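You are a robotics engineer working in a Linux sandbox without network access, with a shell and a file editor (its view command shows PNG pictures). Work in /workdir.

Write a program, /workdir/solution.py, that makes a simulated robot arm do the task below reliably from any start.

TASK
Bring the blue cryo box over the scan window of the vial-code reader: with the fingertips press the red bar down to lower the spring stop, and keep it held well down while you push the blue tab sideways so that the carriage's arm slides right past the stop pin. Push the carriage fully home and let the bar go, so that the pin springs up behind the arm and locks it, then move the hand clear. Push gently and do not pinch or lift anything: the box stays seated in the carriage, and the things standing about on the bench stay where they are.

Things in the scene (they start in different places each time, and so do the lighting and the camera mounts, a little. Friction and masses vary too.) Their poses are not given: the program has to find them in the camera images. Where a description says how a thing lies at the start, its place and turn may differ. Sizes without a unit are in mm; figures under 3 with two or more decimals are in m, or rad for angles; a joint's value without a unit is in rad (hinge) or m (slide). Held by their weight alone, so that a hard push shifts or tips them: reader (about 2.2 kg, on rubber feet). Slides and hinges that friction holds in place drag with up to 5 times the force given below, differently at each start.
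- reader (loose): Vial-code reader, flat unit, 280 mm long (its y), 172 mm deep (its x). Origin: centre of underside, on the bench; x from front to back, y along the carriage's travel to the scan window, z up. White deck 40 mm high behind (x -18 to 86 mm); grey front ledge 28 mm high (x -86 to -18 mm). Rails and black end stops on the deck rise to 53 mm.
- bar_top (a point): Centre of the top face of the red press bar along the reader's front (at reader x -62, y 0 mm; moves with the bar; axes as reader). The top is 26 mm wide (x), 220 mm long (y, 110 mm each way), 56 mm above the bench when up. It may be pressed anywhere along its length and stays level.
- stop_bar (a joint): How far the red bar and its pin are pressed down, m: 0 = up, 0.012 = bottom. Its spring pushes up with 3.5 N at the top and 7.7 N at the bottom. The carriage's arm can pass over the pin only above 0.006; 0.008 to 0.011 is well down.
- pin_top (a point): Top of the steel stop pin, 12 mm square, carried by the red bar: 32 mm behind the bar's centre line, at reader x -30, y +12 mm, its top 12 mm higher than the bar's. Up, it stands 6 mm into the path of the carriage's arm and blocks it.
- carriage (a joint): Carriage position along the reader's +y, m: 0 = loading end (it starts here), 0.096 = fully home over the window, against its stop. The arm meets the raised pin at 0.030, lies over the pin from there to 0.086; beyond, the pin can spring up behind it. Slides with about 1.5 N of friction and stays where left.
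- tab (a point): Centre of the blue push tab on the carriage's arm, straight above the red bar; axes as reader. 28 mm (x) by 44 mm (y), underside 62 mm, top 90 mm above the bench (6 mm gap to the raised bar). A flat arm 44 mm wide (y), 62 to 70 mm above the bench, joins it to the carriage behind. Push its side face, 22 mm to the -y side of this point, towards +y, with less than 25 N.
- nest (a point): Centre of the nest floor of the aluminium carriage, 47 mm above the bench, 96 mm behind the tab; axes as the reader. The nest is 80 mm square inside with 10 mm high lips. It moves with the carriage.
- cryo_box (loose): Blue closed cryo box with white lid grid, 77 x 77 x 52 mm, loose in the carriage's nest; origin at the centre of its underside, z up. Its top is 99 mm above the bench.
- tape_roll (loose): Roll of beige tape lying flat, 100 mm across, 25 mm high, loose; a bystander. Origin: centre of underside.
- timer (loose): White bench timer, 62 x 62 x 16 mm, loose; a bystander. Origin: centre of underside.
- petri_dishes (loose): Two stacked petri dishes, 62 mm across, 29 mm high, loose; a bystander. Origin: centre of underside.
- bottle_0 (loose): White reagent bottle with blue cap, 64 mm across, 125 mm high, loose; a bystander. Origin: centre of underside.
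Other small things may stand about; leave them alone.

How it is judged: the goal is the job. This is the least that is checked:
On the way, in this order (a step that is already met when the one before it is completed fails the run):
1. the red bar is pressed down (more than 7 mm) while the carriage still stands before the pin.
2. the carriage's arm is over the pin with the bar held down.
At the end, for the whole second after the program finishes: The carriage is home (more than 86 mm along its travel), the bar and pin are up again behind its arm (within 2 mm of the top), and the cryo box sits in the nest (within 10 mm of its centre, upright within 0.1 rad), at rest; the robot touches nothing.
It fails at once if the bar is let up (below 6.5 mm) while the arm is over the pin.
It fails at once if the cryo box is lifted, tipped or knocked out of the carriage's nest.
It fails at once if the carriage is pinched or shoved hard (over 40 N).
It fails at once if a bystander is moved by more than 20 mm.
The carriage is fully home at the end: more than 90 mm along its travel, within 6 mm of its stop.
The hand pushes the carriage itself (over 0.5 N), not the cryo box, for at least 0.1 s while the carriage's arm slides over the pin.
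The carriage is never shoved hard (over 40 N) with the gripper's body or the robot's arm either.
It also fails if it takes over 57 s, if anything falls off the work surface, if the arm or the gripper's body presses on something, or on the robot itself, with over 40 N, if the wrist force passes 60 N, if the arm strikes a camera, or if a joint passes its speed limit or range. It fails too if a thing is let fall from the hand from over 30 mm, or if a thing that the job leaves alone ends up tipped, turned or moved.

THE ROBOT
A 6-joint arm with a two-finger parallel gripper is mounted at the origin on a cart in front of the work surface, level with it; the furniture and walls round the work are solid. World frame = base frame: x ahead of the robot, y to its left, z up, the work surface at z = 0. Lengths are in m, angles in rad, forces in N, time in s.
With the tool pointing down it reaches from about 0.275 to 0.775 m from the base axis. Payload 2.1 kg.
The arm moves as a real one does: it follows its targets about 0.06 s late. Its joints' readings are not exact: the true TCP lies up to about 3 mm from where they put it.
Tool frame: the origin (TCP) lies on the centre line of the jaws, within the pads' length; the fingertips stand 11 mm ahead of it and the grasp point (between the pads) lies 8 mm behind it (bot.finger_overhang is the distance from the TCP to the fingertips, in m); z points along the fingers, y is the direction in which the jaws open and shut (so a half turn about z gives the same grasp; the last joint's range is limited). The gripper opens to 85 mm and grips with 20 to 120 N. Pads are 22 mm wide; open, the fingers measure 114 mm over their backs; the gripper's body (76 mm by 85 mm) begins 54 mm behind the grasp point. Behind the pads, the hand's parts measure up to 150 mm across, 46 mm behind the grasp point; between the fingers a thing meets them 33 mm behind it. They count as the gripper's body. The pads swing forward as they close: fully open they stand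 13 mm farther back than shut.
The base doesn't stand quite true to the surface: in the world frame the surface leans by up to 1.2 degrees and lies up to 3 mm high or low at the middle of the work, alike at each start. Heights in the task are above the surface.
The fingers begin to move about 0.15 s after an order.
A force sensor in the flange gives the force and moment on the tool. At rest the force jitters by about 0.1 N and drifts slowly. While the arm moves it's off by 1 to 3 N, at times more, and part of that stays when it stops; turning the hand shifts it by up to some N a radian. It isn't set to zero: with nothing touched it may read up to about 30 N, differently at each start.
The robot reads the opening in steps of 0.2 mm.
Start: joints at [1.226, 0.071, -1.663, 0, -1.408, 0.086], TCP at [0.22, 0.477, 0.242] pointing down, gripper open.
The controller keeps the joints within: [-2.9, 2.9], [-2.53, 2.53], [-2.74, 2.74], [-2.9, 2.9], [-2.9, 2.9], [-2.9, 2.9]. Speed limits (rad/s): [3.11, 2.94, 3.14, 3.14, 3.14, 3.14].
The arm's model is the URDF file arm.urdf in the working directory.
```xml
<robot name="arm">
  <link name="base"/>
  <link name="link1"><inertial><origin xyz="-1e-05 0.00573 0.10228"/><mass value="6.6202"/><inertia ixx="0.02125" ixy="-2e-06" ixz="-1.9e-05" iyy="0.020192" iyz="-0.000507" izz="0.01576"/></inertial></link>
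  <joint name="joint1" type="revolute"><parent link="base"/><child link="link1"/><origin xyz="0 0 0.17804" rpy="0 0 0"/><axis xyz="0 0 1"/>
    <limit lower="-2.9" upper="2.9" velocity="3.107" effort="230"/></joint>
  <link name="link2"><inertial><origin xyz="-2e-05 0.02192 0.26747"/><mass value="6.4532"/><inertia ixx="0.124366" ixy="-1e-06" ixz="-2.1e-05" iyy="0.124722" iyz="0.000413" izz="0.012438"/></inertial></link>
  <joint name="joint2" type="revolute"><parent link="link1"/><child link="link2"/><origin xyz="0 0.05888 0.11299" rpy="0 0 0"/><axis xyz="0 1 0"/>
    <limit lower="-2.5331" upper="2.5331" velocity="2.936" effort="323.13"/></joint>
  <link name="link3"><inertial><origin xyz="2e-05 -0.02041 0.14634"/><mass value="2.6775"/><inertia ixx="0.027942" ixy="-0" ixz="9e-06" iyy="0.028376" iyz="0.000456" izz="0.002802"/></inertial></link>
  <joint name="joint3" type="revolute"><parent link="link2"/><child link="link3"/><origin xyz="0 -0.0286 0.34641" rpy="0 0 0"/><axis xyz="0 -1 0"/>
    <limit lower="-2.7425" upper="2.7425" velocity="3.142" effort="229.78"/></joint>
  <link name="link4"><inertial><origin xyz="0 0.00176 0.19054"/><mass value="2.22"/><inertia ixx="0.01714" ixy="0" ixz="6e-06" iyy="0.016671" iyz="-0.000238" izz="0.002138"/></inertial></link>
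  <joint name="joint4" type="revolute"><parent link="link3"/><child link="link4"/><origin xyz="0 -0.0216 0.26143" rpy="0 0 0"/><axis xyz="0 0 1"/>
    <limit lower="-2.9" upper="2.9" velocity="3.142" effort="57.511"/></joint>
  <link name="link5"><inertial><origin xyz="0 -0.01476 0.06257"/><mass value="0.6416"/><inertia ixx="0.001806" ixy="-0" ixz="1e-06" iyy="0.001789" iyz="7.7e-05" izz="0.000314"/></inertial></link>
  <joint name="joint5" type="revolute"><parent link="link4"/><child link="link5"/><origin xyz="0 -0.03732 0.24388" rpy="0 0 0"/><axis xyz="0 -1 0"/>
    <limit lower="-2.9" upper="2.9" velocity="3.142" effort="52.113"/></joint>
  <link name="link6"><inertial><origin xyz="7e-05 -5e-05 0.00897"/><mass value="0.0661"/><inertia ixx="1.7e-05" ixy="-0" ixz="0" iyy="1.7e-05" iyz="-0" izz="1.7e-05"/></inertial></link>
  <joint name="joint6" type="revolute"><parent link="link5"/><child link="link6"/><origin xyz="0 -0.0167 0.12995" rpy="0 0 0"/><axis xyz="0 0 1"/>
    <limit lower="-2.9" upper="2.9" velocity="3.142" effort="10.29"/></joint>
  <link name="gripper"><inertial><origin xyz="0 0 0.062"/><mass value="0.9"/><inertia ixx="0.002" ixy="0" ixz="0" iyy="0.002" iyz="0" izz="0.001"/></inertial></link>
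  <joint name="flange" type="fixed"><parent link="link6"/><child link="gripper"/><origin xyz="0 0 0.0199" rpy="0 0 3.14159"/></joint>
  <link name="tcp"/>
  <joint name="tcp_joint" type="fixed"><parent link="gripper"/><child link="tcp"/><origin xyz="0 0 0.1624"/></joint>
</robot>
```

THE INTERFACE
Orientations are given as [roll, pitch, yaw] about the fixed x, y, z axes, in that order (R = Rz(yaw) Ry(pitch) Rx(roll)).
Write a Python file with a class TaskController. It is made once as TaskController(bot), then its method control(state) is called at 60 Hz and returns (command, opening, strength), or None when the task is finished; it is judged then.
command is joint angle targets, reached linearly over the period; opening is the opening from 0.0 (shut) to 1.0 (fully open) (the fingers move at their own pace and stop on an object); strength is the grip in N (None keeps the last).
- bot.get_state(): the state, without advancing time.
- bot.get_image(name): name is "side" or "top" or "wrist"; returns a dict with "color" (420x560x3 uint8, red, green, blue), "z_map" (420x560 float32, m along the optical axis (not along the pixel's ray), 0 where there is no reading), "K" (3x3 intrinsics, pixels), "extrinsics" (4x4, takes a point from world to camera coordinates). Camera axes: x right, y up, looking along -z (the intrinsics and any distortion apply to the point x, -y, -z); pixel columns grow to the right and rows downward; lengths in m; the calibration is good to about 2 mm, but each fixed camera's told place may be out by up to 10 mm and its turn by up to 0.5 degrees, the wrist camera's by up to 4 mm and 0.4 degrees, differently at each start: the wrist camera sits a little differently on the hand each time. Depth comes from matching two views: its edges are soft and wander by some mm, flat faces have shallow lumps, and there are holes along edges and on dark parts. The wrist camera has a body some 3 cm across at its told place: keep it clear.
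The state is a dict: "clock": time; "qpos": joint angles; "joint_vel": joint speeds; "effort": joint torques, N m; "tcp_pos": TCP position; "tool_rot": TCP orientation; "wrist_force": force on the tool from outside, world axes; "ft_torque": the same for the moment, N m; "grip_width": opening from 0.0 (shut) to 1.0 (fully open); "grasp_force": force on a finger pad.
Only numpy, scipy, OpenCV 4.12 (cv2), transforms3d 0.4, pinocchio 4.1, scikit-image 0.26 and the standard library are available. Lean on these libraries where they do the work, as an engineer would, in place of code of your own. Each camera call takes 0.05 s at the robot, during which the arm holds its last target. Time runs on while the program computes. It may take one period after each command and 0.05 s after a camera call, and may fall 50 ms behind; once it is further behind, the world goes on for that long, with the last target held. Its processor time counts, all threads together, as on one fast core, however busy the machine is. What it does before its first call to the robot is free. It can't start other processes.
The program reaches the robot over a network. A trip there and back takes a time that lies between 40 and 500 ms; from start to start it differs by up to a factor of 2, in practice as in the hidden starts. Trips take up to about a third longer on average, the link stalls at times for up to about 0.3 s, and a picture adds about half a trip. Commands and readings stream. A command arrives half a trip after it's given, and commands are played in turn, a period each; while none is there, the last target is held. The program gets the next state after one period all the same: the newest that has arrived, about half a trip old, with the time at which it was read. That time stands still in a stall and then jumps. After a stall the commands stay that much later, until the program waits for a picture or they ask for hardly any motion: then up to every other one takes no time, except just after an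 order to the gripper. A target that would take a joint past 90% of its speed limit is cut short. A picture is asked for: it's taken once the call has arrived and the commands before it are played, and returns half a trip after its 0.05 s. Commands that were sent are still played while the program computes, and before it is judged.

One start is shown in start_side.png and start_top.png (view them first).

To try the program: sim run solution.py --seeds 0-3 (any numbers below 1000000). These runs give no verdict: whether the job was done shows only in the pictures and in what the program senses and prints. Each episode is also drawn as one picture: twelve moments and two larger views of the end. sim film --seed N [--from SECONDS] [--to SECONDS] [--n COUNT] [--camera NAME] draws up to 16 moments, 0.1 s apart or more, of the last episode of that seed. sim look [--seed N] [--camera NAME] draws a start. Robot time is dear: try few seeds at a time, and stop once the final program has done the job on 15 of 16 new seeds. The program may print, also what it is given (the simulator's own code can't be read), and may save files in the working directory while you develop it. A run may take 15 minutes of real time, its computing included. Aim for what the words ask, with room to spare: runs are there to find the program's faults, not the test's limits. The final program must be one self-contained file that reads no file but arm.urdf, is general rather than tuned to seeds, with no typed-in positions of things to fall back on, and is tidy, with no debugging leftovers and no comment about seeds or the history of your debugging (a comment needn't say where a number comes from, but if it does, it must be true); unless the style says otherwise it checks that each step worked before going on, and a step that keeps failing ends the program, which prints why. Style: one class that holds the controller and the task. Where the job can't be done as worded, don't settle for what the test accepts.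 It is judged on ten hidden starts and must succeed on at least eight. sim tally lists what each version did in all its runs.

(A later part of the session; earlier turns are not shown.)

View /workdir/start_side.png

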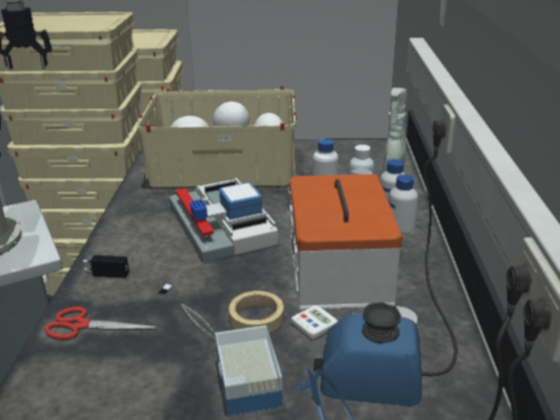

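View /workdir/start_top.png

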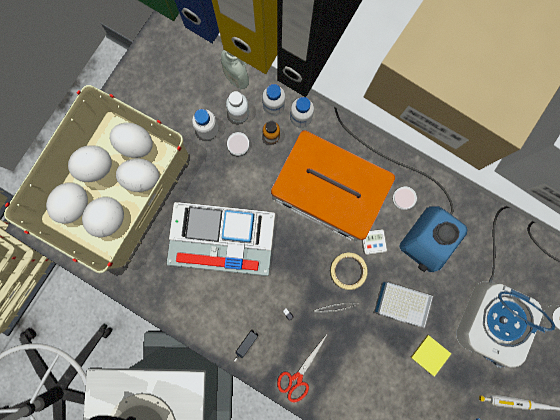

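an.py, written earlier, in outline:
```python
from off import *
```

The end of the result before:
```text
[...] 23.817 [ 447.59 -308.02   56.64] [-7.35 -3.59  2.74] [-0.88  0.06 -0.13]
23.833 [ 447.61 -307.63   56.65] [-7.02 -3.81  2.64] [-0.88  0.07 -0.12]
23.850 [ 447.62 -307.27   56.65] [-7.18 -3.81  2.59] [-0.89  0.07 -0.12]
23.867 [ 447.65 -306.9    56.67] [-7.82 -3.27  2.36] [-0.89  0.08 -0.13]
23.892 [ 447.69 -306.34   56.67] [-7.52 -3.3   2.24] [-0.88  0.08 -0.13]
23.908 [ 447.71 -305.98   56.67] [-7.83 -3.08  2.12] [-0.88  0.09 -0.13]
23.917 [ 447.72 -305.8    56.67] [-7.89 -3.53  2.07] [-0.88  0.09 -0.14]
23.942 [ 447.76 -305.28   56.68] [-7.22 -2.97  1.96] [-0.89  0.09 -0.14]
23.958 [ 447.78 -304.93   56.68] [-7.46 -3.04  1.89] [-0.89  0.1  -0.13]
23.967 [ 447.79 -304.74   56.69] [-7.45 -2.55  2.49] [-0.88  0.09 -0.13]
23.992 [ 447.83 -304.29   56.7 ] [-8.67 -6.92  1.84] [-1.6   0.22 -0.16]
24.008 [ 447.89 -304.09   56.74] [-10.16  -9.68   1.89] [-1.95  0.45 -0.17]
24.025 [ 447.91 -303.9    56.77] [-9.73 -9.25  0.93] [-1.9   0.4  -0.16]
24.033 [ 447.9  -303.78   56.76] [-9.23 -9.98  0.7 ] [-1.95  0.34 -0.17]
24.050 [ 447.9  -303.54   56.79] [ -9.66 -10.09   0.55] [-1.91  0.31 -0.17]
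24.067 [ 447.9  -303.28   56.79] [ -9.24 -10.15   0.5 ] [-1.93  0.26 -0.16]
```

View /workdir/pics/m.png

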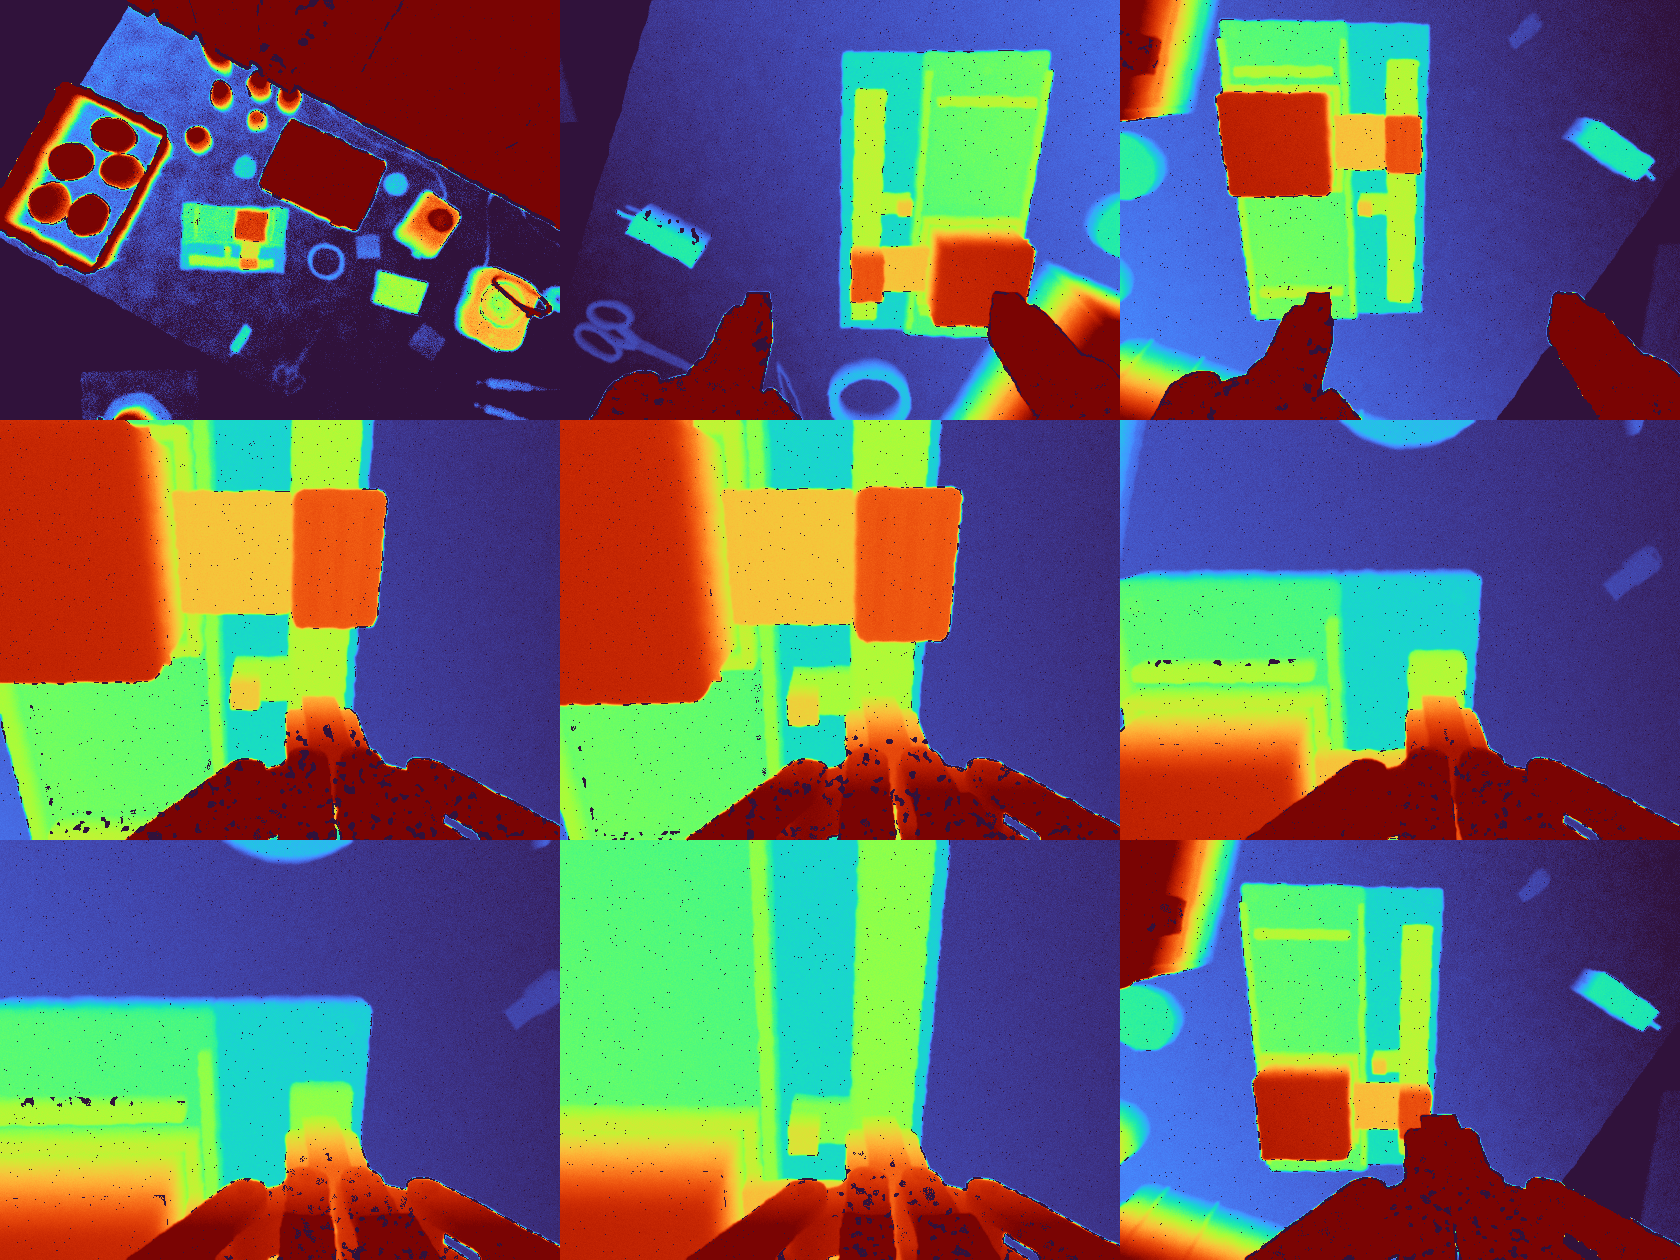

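```bash
cd /workdir; cat > solution.py <<'E'
"""Slide the vial-code reader's carriage home past its spring stop.

The shut fingertips press the red bar down just beside the blue tab and then
slide along the bar, so that the side of the fingers pushes the tab home.

Most geometry is in the bar frame: its origin is the centre of the raised bar's
top face and its axes are the reader's. Units are m, rad, N and s.
"""
from types import SimpleNamespace

import cv2
import numpy as np
import pinocchio as pin
from scipy.optimize import least_squares


class TaskController:
    PERIOD = 1 / 60
    JOINT_LIMITS = np.array([2.9, 2.53, 2.74, 2.9, 2.9, 2.9]) - 0.03
    MEAN_JOINT_SPEEDS = np.array([0.55, 0.4, 0.4, 0.7, 0.7, 1.0])
    GRIP = 40.0
    TRIES = 3

    # The reader, in the bar frame.
    BENCH_Z = -0.056
    BAR_LENGTH = 0.220
    TAB_START_Y = -0.046
    TAB_HALF_LENGTH = 0.022
    TAB_BOTTOM_Z = 0.006
    TAB_TOP_Z = 0.034
    BOX_X = 0.096
    BOX_TOP_Z = 0.043
    HOME_TRAVEL = 0.096

    # The hand.
    FINGER_HALF_WIDTH = 0.012
    PUSH_LEVER = 0.16        # from the force sensor to the pads

    # The plan. Heights and depths are those of the fingertips.
    VIEW_Z = 0.20
    CLEAR_Z = 0.06           # above the tab and the box
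    HOVER_Z = 0.010
    TAB_GAP = 0.009          # between fingers and tab on the way down
    PRESS_DEPTH = 0.009
    SLIDE_DEPTH = 0.010
    WELL_DOWN = (0.008, 0.011)
    CREEP_LENGTH = 0.004
    HOME_TOLERANCE = 0.0015
    TOUCH_RISE = 2.2         # force step that marks the bar's preload
    STOP_RISE = 1.8          # force step that marks the carriage's end stop
    PRESS_LIMIT = 16.0
    PUSH_LIMIT = 21.0

    def __init__(self, bot):
        self.bot = bot
        self.model = pin.buildModelFromUrdf("arm.urdf")
        self.data = self.model.createData()
        self.tcp_id = self.model.getFrameId("tcp")
        self.tcp_to_tip = pin.SE3(np.eye(3), np.array([0.0, 0.0, bot.finger_overhang]))
        self.state = None
        self.target = None               # joint targets
        self.opening = 1.0
        self.bar = pin.SE3.Identity()    # bar frame in the world
        self.free_force = np.zeros(3)    # sensor readings with nothing touched
        self.free_moment = np.zeros(3)
        self.steps = self._run()

    def control(self, state):
        self.state = state
        if self.target is None:
            self.target = np.array(state["qpos"], dtype=float)
        try:
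            next(self.steps)
        except StopIteration:
            return None
        return self.target.copy(), self.opening, self.GRIP

    # ---- The task. Each step is a generator that yields once per period. ----

    def _run(self):
        try:
            yield from self._observe("top", self._find_reader)
            before = yield from self._survey()
            yield from self._approach()
            try:
                yield from self._press_bar()
                yield from self._slide_past_pin()
                yield from self._push_home()
            except RuntimeError:
                yield from self._withdraw()
                raise
            yield from self._withdraw()
            yield from self._confirm(before)
        except RuntimeError as error:
            print(f"Stopped: {error}")

    def _survey(self):
        """Fix the bar frame from two wrist views and return the second one's result.

        The views are half a turn apart, so the camera's sideways mounting
        error and its tilt cancel in their mean.
        """
        readers = []
        for side in (-1, 1):
            yield from self._swing(self._view_point(side), side)
            readers.append((yield from self._observe("wrist", self._measure_reader)))
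        if np.linalg.norm(readers[0].bar.translation - readers[1].bar.translation) > 0.02:
            raise RuntimeError("the two wrist views disagree on the reader's place")
        self.bar = pin.SE3.Interpolate(readers[0].bar, readers[1].bar, 0.5)
        return readers[1]

    def _approach(self):
        """Shut the fingers and hover over the bar, on the -y side of the tab."""
        self.opening = 0.0
        y = self._pushing_y(0.0) - self.TAB_GAP
        yield from self._move([0.0, y, self.CLEAR_Z], 0.10)
        yield from self._wait(0.3)
        if self.state["grip_width"] > 0.05:
            raise RuntimeError("the fingers did not shut")
        yield from self._move([0.0, y, self.HOVER_Z], 0.04)

    def _press_bar(self):
        """Find the bar's top by touch, press it, and check the depth by camera."""
        raised = yield from self._observe("wrist", self._bar_height)
        self.bar = self.bar * pin.SE3(np.eye(3), np.array([0.0, 0.0, raised]))
        yield from self._zero_sensor()
        x, y, _ = self._tip_target()
        touch = yield from self._feel([x, y, -0.007], 0.005, self._press_force, self.TOUCH_RISE)
        top = 0.0 if touch is None else touch[2]
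        z = top - self.PRESS_DEPTH
        for _ in range(self.TRIES):
            yield from self._move([x, y, z], 0.008, guarded=True)
            depth = -(yield from self._observe("wrist", self._bar_height))
            if abs(depth - self.PRESS_DEPTH) < 0.0005:
                print(f"Bar pressed down {depth * 1e3:.1f} mm")
                return
            z += depth - self.PRESS_DEPTH
        raise RuntimeError(f"the bar stays {depth * 1e3:.1f} mm down when pressed")

    def _slide_past_pin(self):
        """Slide along the held bar, pushing the carriage to just short of home.

        Sinking a little as the fingers meet the tab makes their friction load
        the reader's feet instead of lightening them.
        """
        x, _, z = self._tip_target()
        yield from self._move([x, self._pushing_y(0.0), z], 0.012, guarded=True)
        z -= self.SLIDE_DEPTH - self.PRESS_DEPTH
        yield from self._move([x, self._pushing_y(0.008), z], 0.010, guarded=True)
        y = self._pushing_y(self.HOME_TRAVEL - self.CREEP_LENGTH)
        yield from self._move([x, y, z], 0.018, guarded=True)

    def _push_home(self):
        """Creep onto the end stop.

        The reader slips at little more than the sliding force, so each push
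        is bounded by the travel that the camera shows to be left.
        """
        travel, depth = yield from self._observe("wrist", self._measure_progress)
        for _ in range(self.TRIES):
            x, y, z = self._tip_target()
            if not self.WELL_DOWN[0] < depth < self.WELL_DOWN[1]:
                z += depth - np.mean(self.WELL_DOWN)
                yield from self._move([x, y, z], 0.008, guarded=True)
            left = max(self.HOME_TRAVEL - travel, 0.0)
            if left > 2 * self.CREEP_LENGTH:
                yield from self._move([x, y + left - self.CREEP_LENGTH, z], 0.012, guarded=True)
            stop = yield from self._feel([x, y + left + self.HOME_TOLERANCE, z], 0.002,
                                         self._push_force, self.STOP_RISE)
            travel, depth = yield from self._observe("wrist", self._measure_progress)
            print(f"Carriage at {travel * 1e3:.1f} mm, bar down {depth * 1e3:.1f} mm, "
                  f"end stop {'not felt' if stop is None else 'felt'}")
            if travel > self.HOME_TRAVEL - self.HOME_TOLERANCE:
                return
        raise RuntimeError(f"the carriage stays at {travel * 1e3:.1f} mm, short of home")

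    def _withdraw(self):
        """Back off the tab, let the bar rise gently, and lift the hand clear."""
        x, y, z = self._tip_target()
        y -= 0.006
        yield from self._move([x, y, z], 0.010)
        yield from self._move([x, y, self.HOVER_Z], 0.015)
        yield from self._move([x, y, self.CLEAR_Z], 0.06)
        yield from self._move(self._view_point(1), 0.11)

    def _confirm(self, before):
        """Check from above that the carriage is home and locked with the box seated."""
        self.opening = 1.0
        yield from self._wait(0.7)
        after = yield from self._observe("wrist", self._measure_reader)
        shift = before.bar.actInv(after.bar)
        if after.travel < self.HOME_TRAVEL - 0.004:
            raise RuntimeError(f"the carriage ended at {after.travel * 1e3:.1f} mm")
        if shift.translation[2] < -0.002:
            raise RuntimeError("the bar did not spring up again")
        print(f"Done: carriage locked at {after.travel * 1e3:.1f} mm, bar up, box seated; "
              f"reader moved {np.linalg.norm(shift.translation) * 1e3:.1f} mm, "
              f"turned {np.degrees(pin.log3(shift.rotation)[2]):.1f} deg")

    def _pushing_y(self, travel):
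        """The fingers' y when they touch the tab with the carriage at this travel."""
        return self.TAB_START_Y + travel - self.TAB_HALF_LENGTH - self.FINGER_HALF_WIDTH

    def _view_point(self, side):
        """Fingertip position from which the wrist camera sees the whole reader."""
        return [0.0, 0.015 * side, self.VIEW_Z]

    # ---- Vision ----

    def _observe(self, camera, measure):
        """Measure something in a picture, taking new ones if that fails."""
        for tries_left in reversed(range(self.TRIES)):
            yield from self._wait(0.3)
            try:
                return measure(self._capture(camera))
            except RuntimeError:
                if not tries_left:
                    raise

    def _capture(self, camera):
        """Take a picture: colour masks, and each pixel's ray and point in the bar frame."""
        image = self.bot.get_image(camera)
        pose = np.linalg.inv(image["extrinsics"] @ self.bar.homogeneous)
        depth = np.where(image["z_map"] > 0, image["z_map"], np.nan)
        rows, cols = np.indices(depth.shape)
        unproject = pose[:3, :3] @ np.diag([1, -1, -1]) @ np.linalg.inv(image["K"])
        rays = np.dstack([cols, rows, np.ones(depth.shape)]) @ unproject.T
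        hue, saturation, value = cv2.split(cv2.cvtColor(image["color"], cv2.COLOR_RGB2HSV))
        vivid = (saturation > 110) & (value > 35)
        return SimpleNamespace(
            eye=pose[:3, 3], rays=rays, points=pose[:3, 3] + rays * depth[..., None],
            red=vivid & ((hue < 11) | (hue > 168)), blue=vivid & (hue > 92) & (hue < 130))

    def _find_reader(self, view):
        """Set a rough bar frame from an overhead view given in world coordinates."""
        red = view.red & (np.abs(view.points[..., 2] + self.BENCH_Z) < 0.028)
        blobs = cv2.dilate(red.astype(np.uint8), np.ones((3, 3), np.uint8))
        count, labels = cv2.connectedComponents(blobs)
        pieces = [view.points[red & (labels == label)] for label in range(1, count)]
        pieces = sorted((piece for piece in pieces if len(piece) > 25), key=len, reverse=True)
        for piece in pieces:
            axes = self._axes(self._direction(piece), [0.0, 0.0, 1.0])
            origin = np.median(piece, axis=0)
            bar = (np.vstack(pieces) - origin) @ axes
            bar = bar[self._inside(bar, 0.0, [0.025, 0.18, 0.02])]
            if len(bar) < 100 or abs(np.ptp(bar[:, 1]) - self.BAR_LENGTH) > 0.025:
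                continue
            origin = origin + axes @ self._middle(bar)
            tab = (view.points[view.blue] - origin) @ axes
            tab = tab[self._inside(tab, [0.0, 0.0, self.TAB_TOP_Z], [0.025, 0.1, 0.025])]
            if len(tab) > 15:
                towards_home = -np.sign(np.median(tab[:, 1])) * axes[:, 1]
                self.bar = pin.SE3(self._axes(towards_home, axes[:, 2]), origin)
                return
        raise RuntimeError("the top camera shows no red bar with a blue tab")

    def _measure_reader(self, view):
        """The bar frame and the carriage's travel, from a wrist view of the whole reader."""
        normal = self._bench_normal(view)
        red = view.red & self._inside(view.points, 0.0, [0.05, 0.15, 0.025])
        if red.sum() < 1000:
            raise RuntimeError("the wrist camera does not show the red bar")
        height = np.median(view.points[red] @ normal)
        outline = self._project(view, red, height, normal)
        axes = self._axes(self._direction(outline), normal)
        outline = outline @ axes
        if abs(np.ptp(outline[:, 1]) - self.BAR_LENGTH) > 0.01:
            raise RuntimeError("the wrist camera does not show the whole bar")
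        origin = axes @ self._middle(outline)
        points = (view.points - origin) @ axes
        tab = points[self._inside(points, [0.0, 0.0, self.TAB_TOP_Z], [0.012, 0.1, 0.004])]
        lid = points[self._inside(points, [self.BOX_X, 0.0, self.BOX_TOP_Z], [0.05, 0.11, 0.004])]
        if len(tab) < 200 or len(lid) < 2000:
            raise RuntimeError("the wrist camera does not show the tab and the box's lid")
        tab_y = self._middle(tab)[1]
        if np.linalg.norm(self._middle(lid)[:2] - [self.BOX_X, tab_y]) > 0.01:
            raise RuntimeError("the cryo box is not seated in its nest")
        return SimpleNamespace(bar=self.bar * pin.SE3(axes, origin),
                               travel=tab_y - self.TAB_START_Y)

    def _bench_normal(self, view):
        points = view.points[::6, ::6]
        bench = points[self._inside(points, [0.0, 0.0, self.BENCH_Z], [0.25, 0.25, 0.025])]
        if len(bench) < 300:
            raise RuntimeError("the wrist camera shows too little of the bench")
        design = np.column_stack([bench[:, :2], np.ones(len(bench))])
        plane = least_squares(lambda p: design @ p - bench[:, 2],
                              [0.0, 0.0, np.median(bench[:, 2])],
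                              loss="cauchy", f_scale=0.001).x
        normal = np.array([-plane[0], -plane[1], 1.0])
        return normal / np.linalg.norm(normal)

    def _bar_pixels(self, view):
        """Mask of the stretch of bar that a close-up shows beyond the tab."""
        red = view.red & self._inside(view.points, 0.0, [0.03, 0.2, 0.03])
        if red.sum() < 500:
            raise RuntimeError("the red bar is not in front of the fingers")
        return red

    def _bar_height(self, view):
        return np.median(view.points[self._bar_pixels(view), 2])

    def _measure_progress(self, view):
        """Carriage travel and bar depth, from the gap between the tab and the bar's far end."""
        height = self._bar_height(view)
        blue = view.blue & self._inside(view.points, [0.0, 0.0, 0.015], [0.03, 0.2, 0.03])
        if blue.sum() < 500:
            raise RuntimeError("the blue tab is not in front of the fingers")
        bar_end = np.percentile(self._project(view, self._bar_pixels(view), height)[:, 1], 99.7)
        tab_end = np.percentile(self._project(view, blue, self.TAB_BOTTOM_Z)[:, 1], 99.7)
        tab_y = self.BAR_LENGTH / 2 - (bar_end - tab_end) - self.TAB_HALF_LENGTH
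        return tab_y - self.TAB_START_Y, -height

    @staticmethod
    def _project(view, mask, height, normal=(0.0, 0.0, 1.0)):
        """Where the masked pixels' rays meet a plane; sharper at edges than depth is."""
        rays = view.rays[mask]
        return view.eye + rays * ((height - view.eye @ normal) / (rays @ normal))[:, None]

    @staticmethod
    def _inside(points, centre, half_size):
        return np.all(np.abs(points - centre) < half_size, axis=-1)

    @staticmethod
    def _middle(points):
        return np.percentile(points, [0.5, 99.5], axis=0).mean(axis=0)

    @staticmethod
    def _direction(points):
        """The level long axis of some points, signed towards +y."""
        line = cv2.fitLine(points[:, :2].astype(np.float32), cv2.DIST_L2, 0, 1e-4, 1e-4).ravel()
        return np.array([line[0], line[1], 0.0]) * np.copysign(1.0, line[1])

    @staticmethod
    def _axes(along, up):
        """Rotation matrix with z = up and y as near as possible to along."""
        x = np.cross(along, up)
        x /= np.linalg.norm(x)
        return np.column_stack([x, np.cross(up, x), up])

    # ---- Force ----

    def _zero_sensor(self):
        readings = []
        for _ in self._wait(0.25):
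            readings.append([self.state["wrist_force"], self.state["ft_torque"]])
            yield
        self.free_force, self.free_moment = np.mean(readings, axis=0)

    def _press_force(self):
        return (self.state["wrist_force"] - self.free_force) @ self.bar.rotation[:, 2]

    def _push_force(self):
        """Force along the travel, taken from the moment, which is steadier in motion."""
        moment = (self.state["ft_torque"] - self.free_moment) @ self.bar.rotation[:, 0]
        return -moment / self.PUSH_LEVER

    def _check_forces(self):
        if self._press_force() > self.PRESS_LIMIT or self._push_force() > self.PUSH_LIMIT:
            raise RuntimeError(f"the fingers are blocked ({self._press_force():.0f} N down, "
                               f"{self._push_force():.0f} N sideways)")

    # ---- Motion. Goals are fingertip positions in the bar frame. ----

    def _wait(self, seconds):
        yield from range(round(seconds / self.PERIOD))

    def _ramp(self, seconds, smooth=True):
        """The share of a move done after each period: minimum jerk, or steady."""
        t = np.linspace(0.0, 1.0, int(max(seconds, 0.4) / self.PERIOD) + 1)[1:]
        return t ** 3 * (10 - 15 * t + 6 * t ** 2) if smooth else t

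    def _swing(self, goal, side):
        """Move in joint space, which takes the hand on an arc round the base."""
        start = self.target
        pose = self._tip_pose(goal, side)
        guess = start.copy()
        guess[0] = np.arctan2(pose.translation[1], pose.translation[0])
        yaw = np.arctan2(pose.rotation[1, 0], pose.rotation[0, 0])
        guess[5] = (guess[0] - yaw + np.pi) % (2 * np.pi) - np.pi
        change = self._inverse(pose, guess) - start
        for share in self._ramp(np.max(np.abs(change) / self.MEAN_JOINT_SPEEDS)):
            self.target = start + share * change
            yield

    def _move(self, goal, mean_speed, guarded=False, smooth=True):
        """Move in a straight line, with the wrist camera on the +y side."""
        start, end = self._forward(self.target), self._tip_pose(goal, 1)
        length = np.linalg.norm(end.translation - start.translation)
        for share in self._ramp(length / mean_speed, smooth):
            if guarded:
                self._check_forces()
            self.target = self._inverse(pin.SE3.Interpolate(start, end, share), self.target)
            yield

    def _feel(self, goal, speed, force, rise):
        """Move steadily until a force steps up; return where it did, or None."""
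        clock, forces, places = None, [], []
        for _ in self._move(goal, speed, guarded=True, smooth=False):
            if self.state["clock"] != clock:
                clock = self.state["clock"]
                forces.append(force())
                places.append(self.bar.actInv(self._forward(self.state["qpos"]).translation))
                if len(forces) > 10 and min(forces[-3:]) > np.median(forces[-45:-3]) + rise:
                    return places[-4]
            yield
        return None

    def _tip_pose(self, position, side):
        """Fingers square to the bar, jaws across it, wrist camera on the given y side."""
        axes = np.array([[0.0, side, 0.0], [side, 0.0, 0.0], [0.0, 0.0, -1.0]])
        return self.bar * pin.SE3(axes, np.array(position, dtype=float))

    def _tip_target(self):
        return self.bar.actInv(self._forward(self.target).translation)

    def _forward(self, joints):
        """The fingertips' pose in the world."""
        pin.framesForwardKinematics(self.model, self.data, np.asarray(joints, dtype=float))
        return self.data.oMf[self.tcp_id] * self.tcp_to_tip

    def _inverse(self, pose, joints):
        """Joint angles near the given ones that put the fingertips at a pose."""
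        for _ in range(100):
            error = pin.log6(self._forward(joints).actInv(pose)).vector
            if np.linalg.norm(error) < 1e-6 and np.all(np.abs(joints) < self.JOINT_LIMITS):
                return joints
            jacobian = self.tcp_to_tip.toActionMatrixInverse() @ pin.computeFrameJacobian(
                self.model, self.data, joints, self.tcp_id, pin.LOCAL)
            step = np.linalg.lstsq(jacobian, error, rcond=1e-4)[0]
            joints = joints + step / max(1.0, np.abs(step).max() / 0.3)
        raise RuntimeError("the arm cannot reach the reader as it stands")
E
cat > mkdev.sh <<'E'
cat solution.py > dev.py; cat >> dev.py <<'F'

import pickle
_Base=TaskController
class TaskController(_Base):
    def __init__(s,bot):
        s.log=[];s.ims={}
        class B:
            finger_overhang=bot.finger_overhang
            def get_image(_,n):
                im=bot.get_image(n);s.ims[len(s.ims)]=im;return im
        super().__init__(B())
    def _feel(s,*a):
        r=yield from super()._feel(*a); print('  feel',None if r is None else (r*1e3).round(2),'t',s.state['clock']); return r
    def _observe(s,c,m):
        r=yield from super()._observe(c,m); print('  obs',m.__name__,(r.bar.translation.round(4),np.degrees(pin.log3(r.bar.rotation)).round(2),round(r.travel*1e3,1)) if hasattr(r,'bar') else r is not None and (np.array(r)*1e3).round(2)); return r
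    def control(s,st):
        r=super().control(st)
        s.log.append([st['clock'],*s.bar.actInv(s._forward(st['qpos']).translation)*1e3,*s._tip_target()*1e3,*((st['wrist_force']-s.free_force)@s.bar.rotation),s._push_force()])
        if r is None:
            i=int(abs(s.log[0][7])*1000);print('id',i);pickle.dump((np.array(s.log),s.ims),open('data/e_%d.pkl'%i,'wb'))
        return r
F
E
sh mkdev.sh
python - <<'E'
import pickle,time,numpy as np,pinocchio as pin
from solution import *
log,ims=pickle.load(open('data/d_578.pkl','rb'))
class B:
    finger_overhang=.011
    def get_image(s,n): return ims[n]
c=TaskController(B());t=time.process_time();c._find_reader(c._capture('top'));print(c.bar,time.process_time()-t)
for k in('w1','w-1'):
    t=time.process_time();r=c._measure_reader(c._capture(k));print(r,time.process_time()-t)
c.target=log[0][1]['qpos']
for s in(-1,1):
    z=[c._forward(c.target).translation for _ in c._swing(c._view_point(s),s)];print(c.target,len(z)/60,np.min(z,0),np.max(z,0))
E
```

```text
  R =
  0.997743  0.0671454          0
-0.0671454   0.997743          0
         0         -0          1
  p =  0.421303 -0.240552 0.0478656
 0.027304242000000034
namespace(bar=SE3(array([[ 0.99753068,  0.06604794, -0.02387907,  0.42952871],[-0.06626326,  0.99776732, -0.0083402 , -0.25332531],[ 0.0232749 ,  0.00990191,  0.99968006,  0.0549242 ],[ 0. ,  0. ,  0. ,  1. ]])), travel=np.float64(0.00021203218332386392)) 0.03795130499999999
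namespace(bar=SE3(array([[ 0.9973396 ,  0.06687518, -0.02900752,  0.43440972],[-0.06718079,  0.99769375, -0.00969116, -0.2517174 ],[ 0.02829252,  0.01161413,  0.99953221,  0.0550804 ],[ 0. ,  0. ,  0. ,  1. ]])), travel=np.float64(0.00023644585123871326)) 0.03811314399999999
[-4.53933769e-01 -3.22936192e-02 -1.73436414e+00  1.04002378e-11
 -1.43952214e+00  1.18406118e+00] 3.05 [ 0.21961713 -0.25551787  0.23086373] [0.50297795 0.47663219 0.24786558]
[-3.95768874e-01 -7.05504131e-02 -1.77126141e+00  1.41640384e-18
 -1.44088166e+00 -1.89936657e+00] 3.0833333333333335 [ 0.4202954  -0.25551782  0.24786558] [ 0.42230975 -0.22558557  0.24792885]
```

```bash
cd /workdir; sh mkdev.sh; sim run dev.py --seeds 1-2
```

```text
seed 1: ran (33.72 s)
  peaks (forces smoothed over 0.04 s; joint_speed as a share of its limit): {'wrist_N': 17.32, 'joint_speed': 0.58}
  printed:
      obs _find_reader False
      obs _measure_reader (array([ 0.4346, -0.2515,  0.0551]), array([ 0.62, -1.64, -3.86]), np.float64(0.1))
      obs _measure_reader (array([ 0.4295, -0.2535,  0.055 ]), array([ 0.51, -1.34, -3.83]), np.float64(0.4))
      obs _bar_height -0.37
      feel [ 1.00e-02 -8.90e+01 -2.05e+00] t 15.1667
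      obs _bar_height -8.87
    Bar pressed down 8.9 mm
      obs _measure_progress [91.1   9.65]
      feel [  0.94  13.69 -11.72] t 26.0667
      obs _measure_progress [95.13  9.62]
    Carriage at 95.1 mm, bar down 9.6 mm, end stop felt
      obs _measure_reader (array([ 0.4295, -0.253 ,  0.0549]), array([ 0.5 , -1.36, -3.98]), np.float64(95.5))
    Done: carriage locked at 95.5 mm, bar up, box seated; reader moved 0.4 mm, turned -0.2 deg
    id 578
seed 2: ran (32.65 s)
  peaks (forces smoothed over 0.04 s; joint_speed as a share of its limit): {'wrist_N': 16.66, 'joint_speed': 0.59}
  printed:
      obs _find_reader False
      obs _measure_reader (array([ 0.4516, -0.1724,  0.0541]), array([  1.01,  -1.12, -34.32]), np.float64(0.7))
      obs _measure_reader (array([ 0.4518, -0.1782,  0.0538]), array([  1.  ,  -1.4 , -34.34]), np.float64(-0.2))
      obs _bar_height 0.94
      feel [ 1.000e-02 -8.901e+01 -9.500e-01] t 14.7917
      obs _bar_height -8.92
    Bar pressed down 8.9 mm
      obs _measure_progress [93.63 10.86]
      feel [ -0.65  12.54 -11.76] t 24.875
      obs _measure_progress [95.59 10.88]
    Carriage at 95.6 mm, bar down 10.9 mm, end stop felt
      obs _measure_reader (array([ 0.4518, -0.1784,  0.054 ]), array([  0.98,  -1.41, -34.28]), np.float64(96.1))
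    Done: carriage locked at 96.1 mm, bar up, box seated; reader moved 0.3 mm, turned 0.1 deg
    id 227
seed 1 drawn, picture: /workdir/pics/film_5_1.png
seed 2 drawn, picture: /workdir/pics/film_5_2.png
2 run
```

```bash
cd /workdir; cat > pl2.py <<'E'
import pickle,sys,numpy as np,cv2
np.set_printoptions(precision=2,suppress=True,linewidth=160)
L,ims=pickle.load(open(f'data/e_{sys.argv[1]}.pkl','rb'))
for l in L[(L[:,0]>float(sys.argv[2]))&(L[:,0]<float(sys.argv[3]))][::int(sys.argv[4])]:print(l)
I=[v['color'][...,::-1] for k,v in ims.items()]
while len(I)%3:I.append(I[0]*0)
cv2.imwrite('pics/m.png',np.vstack([np.hstack(I[i:i+3]) for i in range(0,len(I),3)]))
E
python pl2.py 578 16.5 29 14; echo; python pl2.py 227 16 28 14
```

View /workdir/pics/m.png

View /workdir/pics/film_5_2.png

```text
[ 16.78  -0.02 -89.06 -11.05  -0.   -88.99 -11.05  -2.5    0.94   6.39  -1.32]
[ 17.01  -0.02 -89.05 -11.05  -0.   -86.69 -11.05  -2.34   0.98   6.43  -1.27]
[ 17.25   0.02 -88.82 -11.46  -0.   -81.69 -11.05  -2.43  -6.42   6.48   7.93]
[ 17.48   0.29 -84.13 -11.34  -0.   -80.   -11.05  -0.27  -5.83   5.57   7.16]
[ 17.71   0.4  -82.23 -11.07  -0.   -78.78 -11.2   -1.08 -12.71   3.58  13.85]
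[ 17.95   0.41 -81.93 -11.09  -0.   -74.77 -11.7   -1.32 -13.18   5.13  14.44]
[ 18.18   0.47 -78.6  -11.27  -0.   -72.13 -12.03  -1.54 -14.02   8.1   14.05]
[ 18.41   0.71 -75.13 -11.49  -0.   -71.98 -12.05  -0.93 -13.94   7.81  14.05]
[ 18.64   0.74 -74.57 -11.55  -0.   -71.64 -12.05  -1.24 -13.98   8.12  14.22]
[ 18.88   0.74 -74.53 -11.56  -0.   -70.54 -12.05  -1.13 -14.21   8.28  14.27]
[ 19.11   0.76 -73.76 -11.55  -0.   -68.41 -12.05  -1.15 -14.6    8.18  14.28]
[ 19.33   0.77 -72.08 -11.56  -0.   -65.09 -12.05  -0.48 -14.26   8.19  14.33]
[ 19.57   0.78 -69.08 -11.58  -0.   -60.58 -12.05  -0.33 -14.15   7.81  14.36]
[ 19.82   0.78 -64.79 -11.6   -0.   -54.96 -12.05  -0.7  -14.21   7.81  14.35]
[ 20.05   0.8  -59.47 -11.6   -0.   -48.39 -12.05  -1.1  -14.07   7.58  14.23]
[ 20.28   0.83 -53.17 -11.6   -0.   -41.1  -12.05  -0.75 -13.88   7.43  14.42]
[ 20.51   0.84 -46.3  -11.61  -0.   -33.37 -12.05   0.03 -13.9    7.75  14.39]
[ 20.75   0.85 -38.36 -11.62  -0.   -25.51 -12.05  -0.77 -14.37   7.82  14.42]
[ 20.98   0.86 -30.45 -11.65  -0.   -17.83 -12.05   0.14 -13.81   7.7   14.34]
[ 21.22   0.88 -22.64 -11.65  -0.   -10.63 -12.05   0.34 -14.2    7.24  14.54]
[ 21.44   0.9  -15.47 -11.66  -0.    -4.18 -12.05  -0.22 -14.04   7.32  14.35]
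[ 21.68   0.91  -8.45 -11.68  -0.     1.3  -12.05   0.11 -13.84   7.75  14.35]
[ 21.91   0.91  -2.79 -11.7   -0.     5.64 -12.05  -0.44 -13.91   7.21  14.31]
[ 22.15   0.92   2.14 -11.71  -0.     8.78 -12.05   0.22 -13.44   7.11  14.16]
[ 22.38   0.93   5.7  -11.72  -0.    10.76 -12.05   0.37 -13.71   7.43  14.02]
[ 22.61   0.93   7.98 -11.73  -0.    11.73 -12.05   0.12 -13.02   7.64  13.98]
[ 22.85   0.93   9.3  -11.73  -0.    11.99 -12.05   0.64 -13.39   7.19  14.03]
[ 23.08   0.93   9.71 -11.73  -0.    12.   -12.05   0.48 -12.91   7.46  14.26]
[ 23.71   0.93   9.71 -11.73  -0.    12.13 -12.05   0.61 -13.12   7.53  14.38]
[ 23.95   0.93   9.72 -11.74  -0.    12.6  -12.05   0.4  -13.02   7.67  14.66]
[ 24.18   0.92  10.18 -11.74  -0.    13.07 -12.05   0.2  -12.91   8.03  13.94]
[ 24.41   0.93  10.64 -11.74  -0.    13.53 -12.05   0.15 -13.25   7.21  14.31]
[ 24.64   0.93  11.13 -11.74  -0.    14.   -12.05   0.45 -12.86   6.92  14.1 ]
[ 24.88   0.93  11.6  -11.74  -0.    14.47 -12.05   0.25 -13.29   7.4   14.2 ]
[ 25.12   0.93  12.08 -11.74  -0.    14.93 -12.05   0.62 -13.46   7.37  14.24]
[ 25.34   0.93  12.55 -11.75  -0.    15.4  -12.05   0.61 -12.75   7.36  13.99]
[ 25.58   0.93  13.03 -11.75  -0.    15.87 -12.05   0.61 -12.9    7.15  14.33]
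[ 25.81   0.93  13.5  -11.75  -0.    16.34 -12.05   0.64 -12.64   7.26  13.88]
[ 26.05   0.94  13.7  -11.72  -0.    16.8  -12.05   1.03 -15.01   6.61  15.96]
[ 26.27   0.95  14.02 -11.7   -0.    16.84 -12.05   0.93 -14.74   6.58  15.55]
[ 26.91   0.93  14.27 -11.71  -0.    15.97 -12.05   0.97 -14.91   6.35  15.49]
[ 27.14   0.94  14.27 -11.7   -0.    11.93 -12.05   0.83 -14.64   6.24  15.4 ]
[ 27.38   0.84  13.93 -12.16  -0.    10.84 -12.04   2.45   5.48   6.2   -6.61]
[ 27.62   0.44  12.38 -12.67  -0.    10.84 -10.88   1.57   7.23   6.2   -8.47]
[ 27.84   0.42  12.38 -12.55  -0.    10.84  -6.78   2.33   6.09   5.68  -6.79]
[28.07  0.43 12.41 -9.93 -0.   10.84 -0.55  3.34  4.39  4.53 -5.14]
[28.32 -0.08 11.77 -3.57 -0.   10.84  5.5   1.92  2.2   2.09 -2.52]
[28.53 -0.49 10.92  2.83 -0.   10.84  9.17 -0.52  0.04 -0.59  0.12]
[28.77 -0.08 10.82  8.21 -0.   10.84 10.   -0.11 -0.16 -0.95  0.08]

[ 16.45   0.03 -89.09  -9.98  -0.   -88.99  -9.95  -2.1   -0.83   6.66   1.31]
[ 16.69   0.04 -89.09  -9.97  -0.   -86.81  -9.95  -1.81  -0.95   6.66   1.42]
[ 16.79   0.04 -89.08  -9.97  -0.   -81.89  -9.95  -1.91  -0.7    6.53   1.26]
[ 17.14   0.06 -87.79  -9.97  -0.   -80.    -9.95  -0.63  -6.76   5.65   8.01]
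[ 17.38  -0.1  -83.1  -10.1   -0.   -78.99 -10.07   0.    -9.57   6.51  10.42]
[ 17.61  -0.25 -80.95 -10.21  -0.   -75.07 -10.56   0.88  -9.84   6.32  10.59]
[ 17.86  -0.38 -79.17 -10.53  -0.   -72.2  -10.92   0.23 -10.08   7.14  10.45]
[ 18.07  -0.5  -75.21 -11.06  -0.   -71.99 -10.95   0.31  -9.65   7.67  10.66]
[ 18.32  -0.53 -73.1  -11.34  -0.   -71.68 -10.95   0.24  -9.47   7.79  11.15]
[ 18.55  -0.53 -73.1  -11.34  -0.   -70.65 -10.95  -0.41  -9.46   7.83  11.04]
[ 18.78  -0.54 -72.55 -11.34  -0.   -68.6  -10.95  -0.03  -9.23   7.58  10.87]
[ 18.97  -0.54 -71.5  -11.35  -0.   -65.37 -10.95  -0.69  -9.09   7.44  10.93]
[ 19.25  -0.55 -69.29 -11.37  -0.   -60.94 -10.95  -0.83  -9.51   7.18  10.86]
[ 19.49  -0.55 -67.32 -11.38  -0.   -55.39 -10.95  -0.61  -9.62   6.56  10.81]
[ 19.73  -0.55 -63.04 -11.42  -0.   -48.88 -10.95  -0.44 -10.61   7.08  10.86]
[ 19.95  -0.55 -57.89 -11.47  -0.   -41.64 -10.95  -0.46  -9.48   6.23  10.97]
[ 20.19  -0.53 -51.31 -11.51  -0.   -33.93 -10.95  -1.14 -10.17   6.3   10.89]
[ 20.42  -0.5  -44.42 -11.56  -0.   -26.07 -10.95  -0.85 -10.57   6.24  10.95]
[ 20.66  -0.55 -36.52 -11.61  -0.   -18.36 -10.95  -0.67  -9.79   5.95  11.17]
[ 20.88  -0.58 -28.92 -11.65  -0.   -11.12 -10.95  -0.7  -10.1    5.51  10.88]
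[ 21.12  -0.61 -21.08 -11.7   -0.    -4.61 -10.95  -0.73  -9.3    5.61  10.35]
[ 21.35  -0.61 -13.72 -11.72  -0.     0.94 -10.95  -0.38  -9.3    5.14  10.28]
[ 21.59  -0.61  -6.81 -11.73  -0.     5.37 -10.95  -0.23  -9.75   5.19  10.28]
[ 21.82  -0.61  -1.08 -11.74  -0.     8.6  -10.95   0.36  -9.66   5.02  10.2 ]
[ 22.06  -0.63   3.54 -11.75  -0.    10.65 -10.95   0.68  -9.56   4.45  10.08]
[ 22.28  -0.64   6.87 -11.77  -0.    11.68 -10.95  -0.4   -8.99   5.72  10.26]
[ 22.51  -0.64   9.09 -11.76  -0.    11.99 -10.95  -0.24  -9.97   5.16  10.09]
[ 22.76  -0.65  10.4  -11.77  -0.    12.   -10.95  -0.07 -10.19   5.24  10.12]
[ 23.47  -0.64  10.78 -11.75  -0.    12.1  -10.95  -0.25 -10.19   5.34  10.65]
[ 23.69  -0.64  10.77 -11.77  -0.    12.57 -10.95  -0.32 -10.3    5.43  10.63]
[ 23.93  -0.63  11.05 -11.74  -0.    13.03 -10.95  -0.26 -10.15   5.67  10.93]
[ 24.17  -0.63  11.49 -11.74  -0.    13.5  -10.95  -0.12  -9.82   5.85  10.84]
[ 24.39  -0.64  11.97 -11.76  -0.    13.97 -10.95   0.1   -9.68   5.53  10.7 ]
[ 24.62  -0.64  12.42 -11.75  -0.    14.44 -10.95   0.22  -9.68   6.04  10.65]
[ 24.86  -0.65  12.55 -11.76  -0.    14.9  -10.95   0.35 -12.73   6.27  13.25]
[ 25.1   -0.66  12.64 -11.77  -0.    14.94 -10.95   0.53 -14.77   6.57  15.3 ]
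[ 25.81  -0.67  12.69 -11.77  -0.    14.13 -10.95   0.31 -15.96   6.53  16.18]
[ 26.03  -0.66  12.69 -11.76  -0.    10.2  -10.95   0.51 -15.87   6.52  16.23]
[ 26.27  -0.61  12.44 -11.79  -0.     8.94 -10.94  -1.66  -0.53   5.51  -0.87]
[ 26.51  -0.21  10.74 -11.5   -0.     8.94  -9.85  -1.16   5.96   5.46  -7.6 ]
[ 26.73  -0.18  10.63 -11.41  -0.     8.94  -5.64  -1.89   5.21   5.4   -7.38]
[26.97 -0.26 10.62 -9.45 -0.    8.94  0.71  1.34  5.13  4.39 -6.73]
[27.2  -0.58 10.   -3.9  -0.    8.94  6.55  1.4   2.98  1.94 -3.58]
[27.44 -0.64  8.76  3.26 -0.    8.94  9.6  -0.02 -0.69 -0.48 -0.01]
[27.67 -0.11  8.9   8.34 -0.    8.94 10.1   0.17  0.3  -0.02 -0.05]
[27.91 -0.06  8.92  9.92 -0.    8.94 20.99 -0.16  0.08  0.2  -0.03]
```

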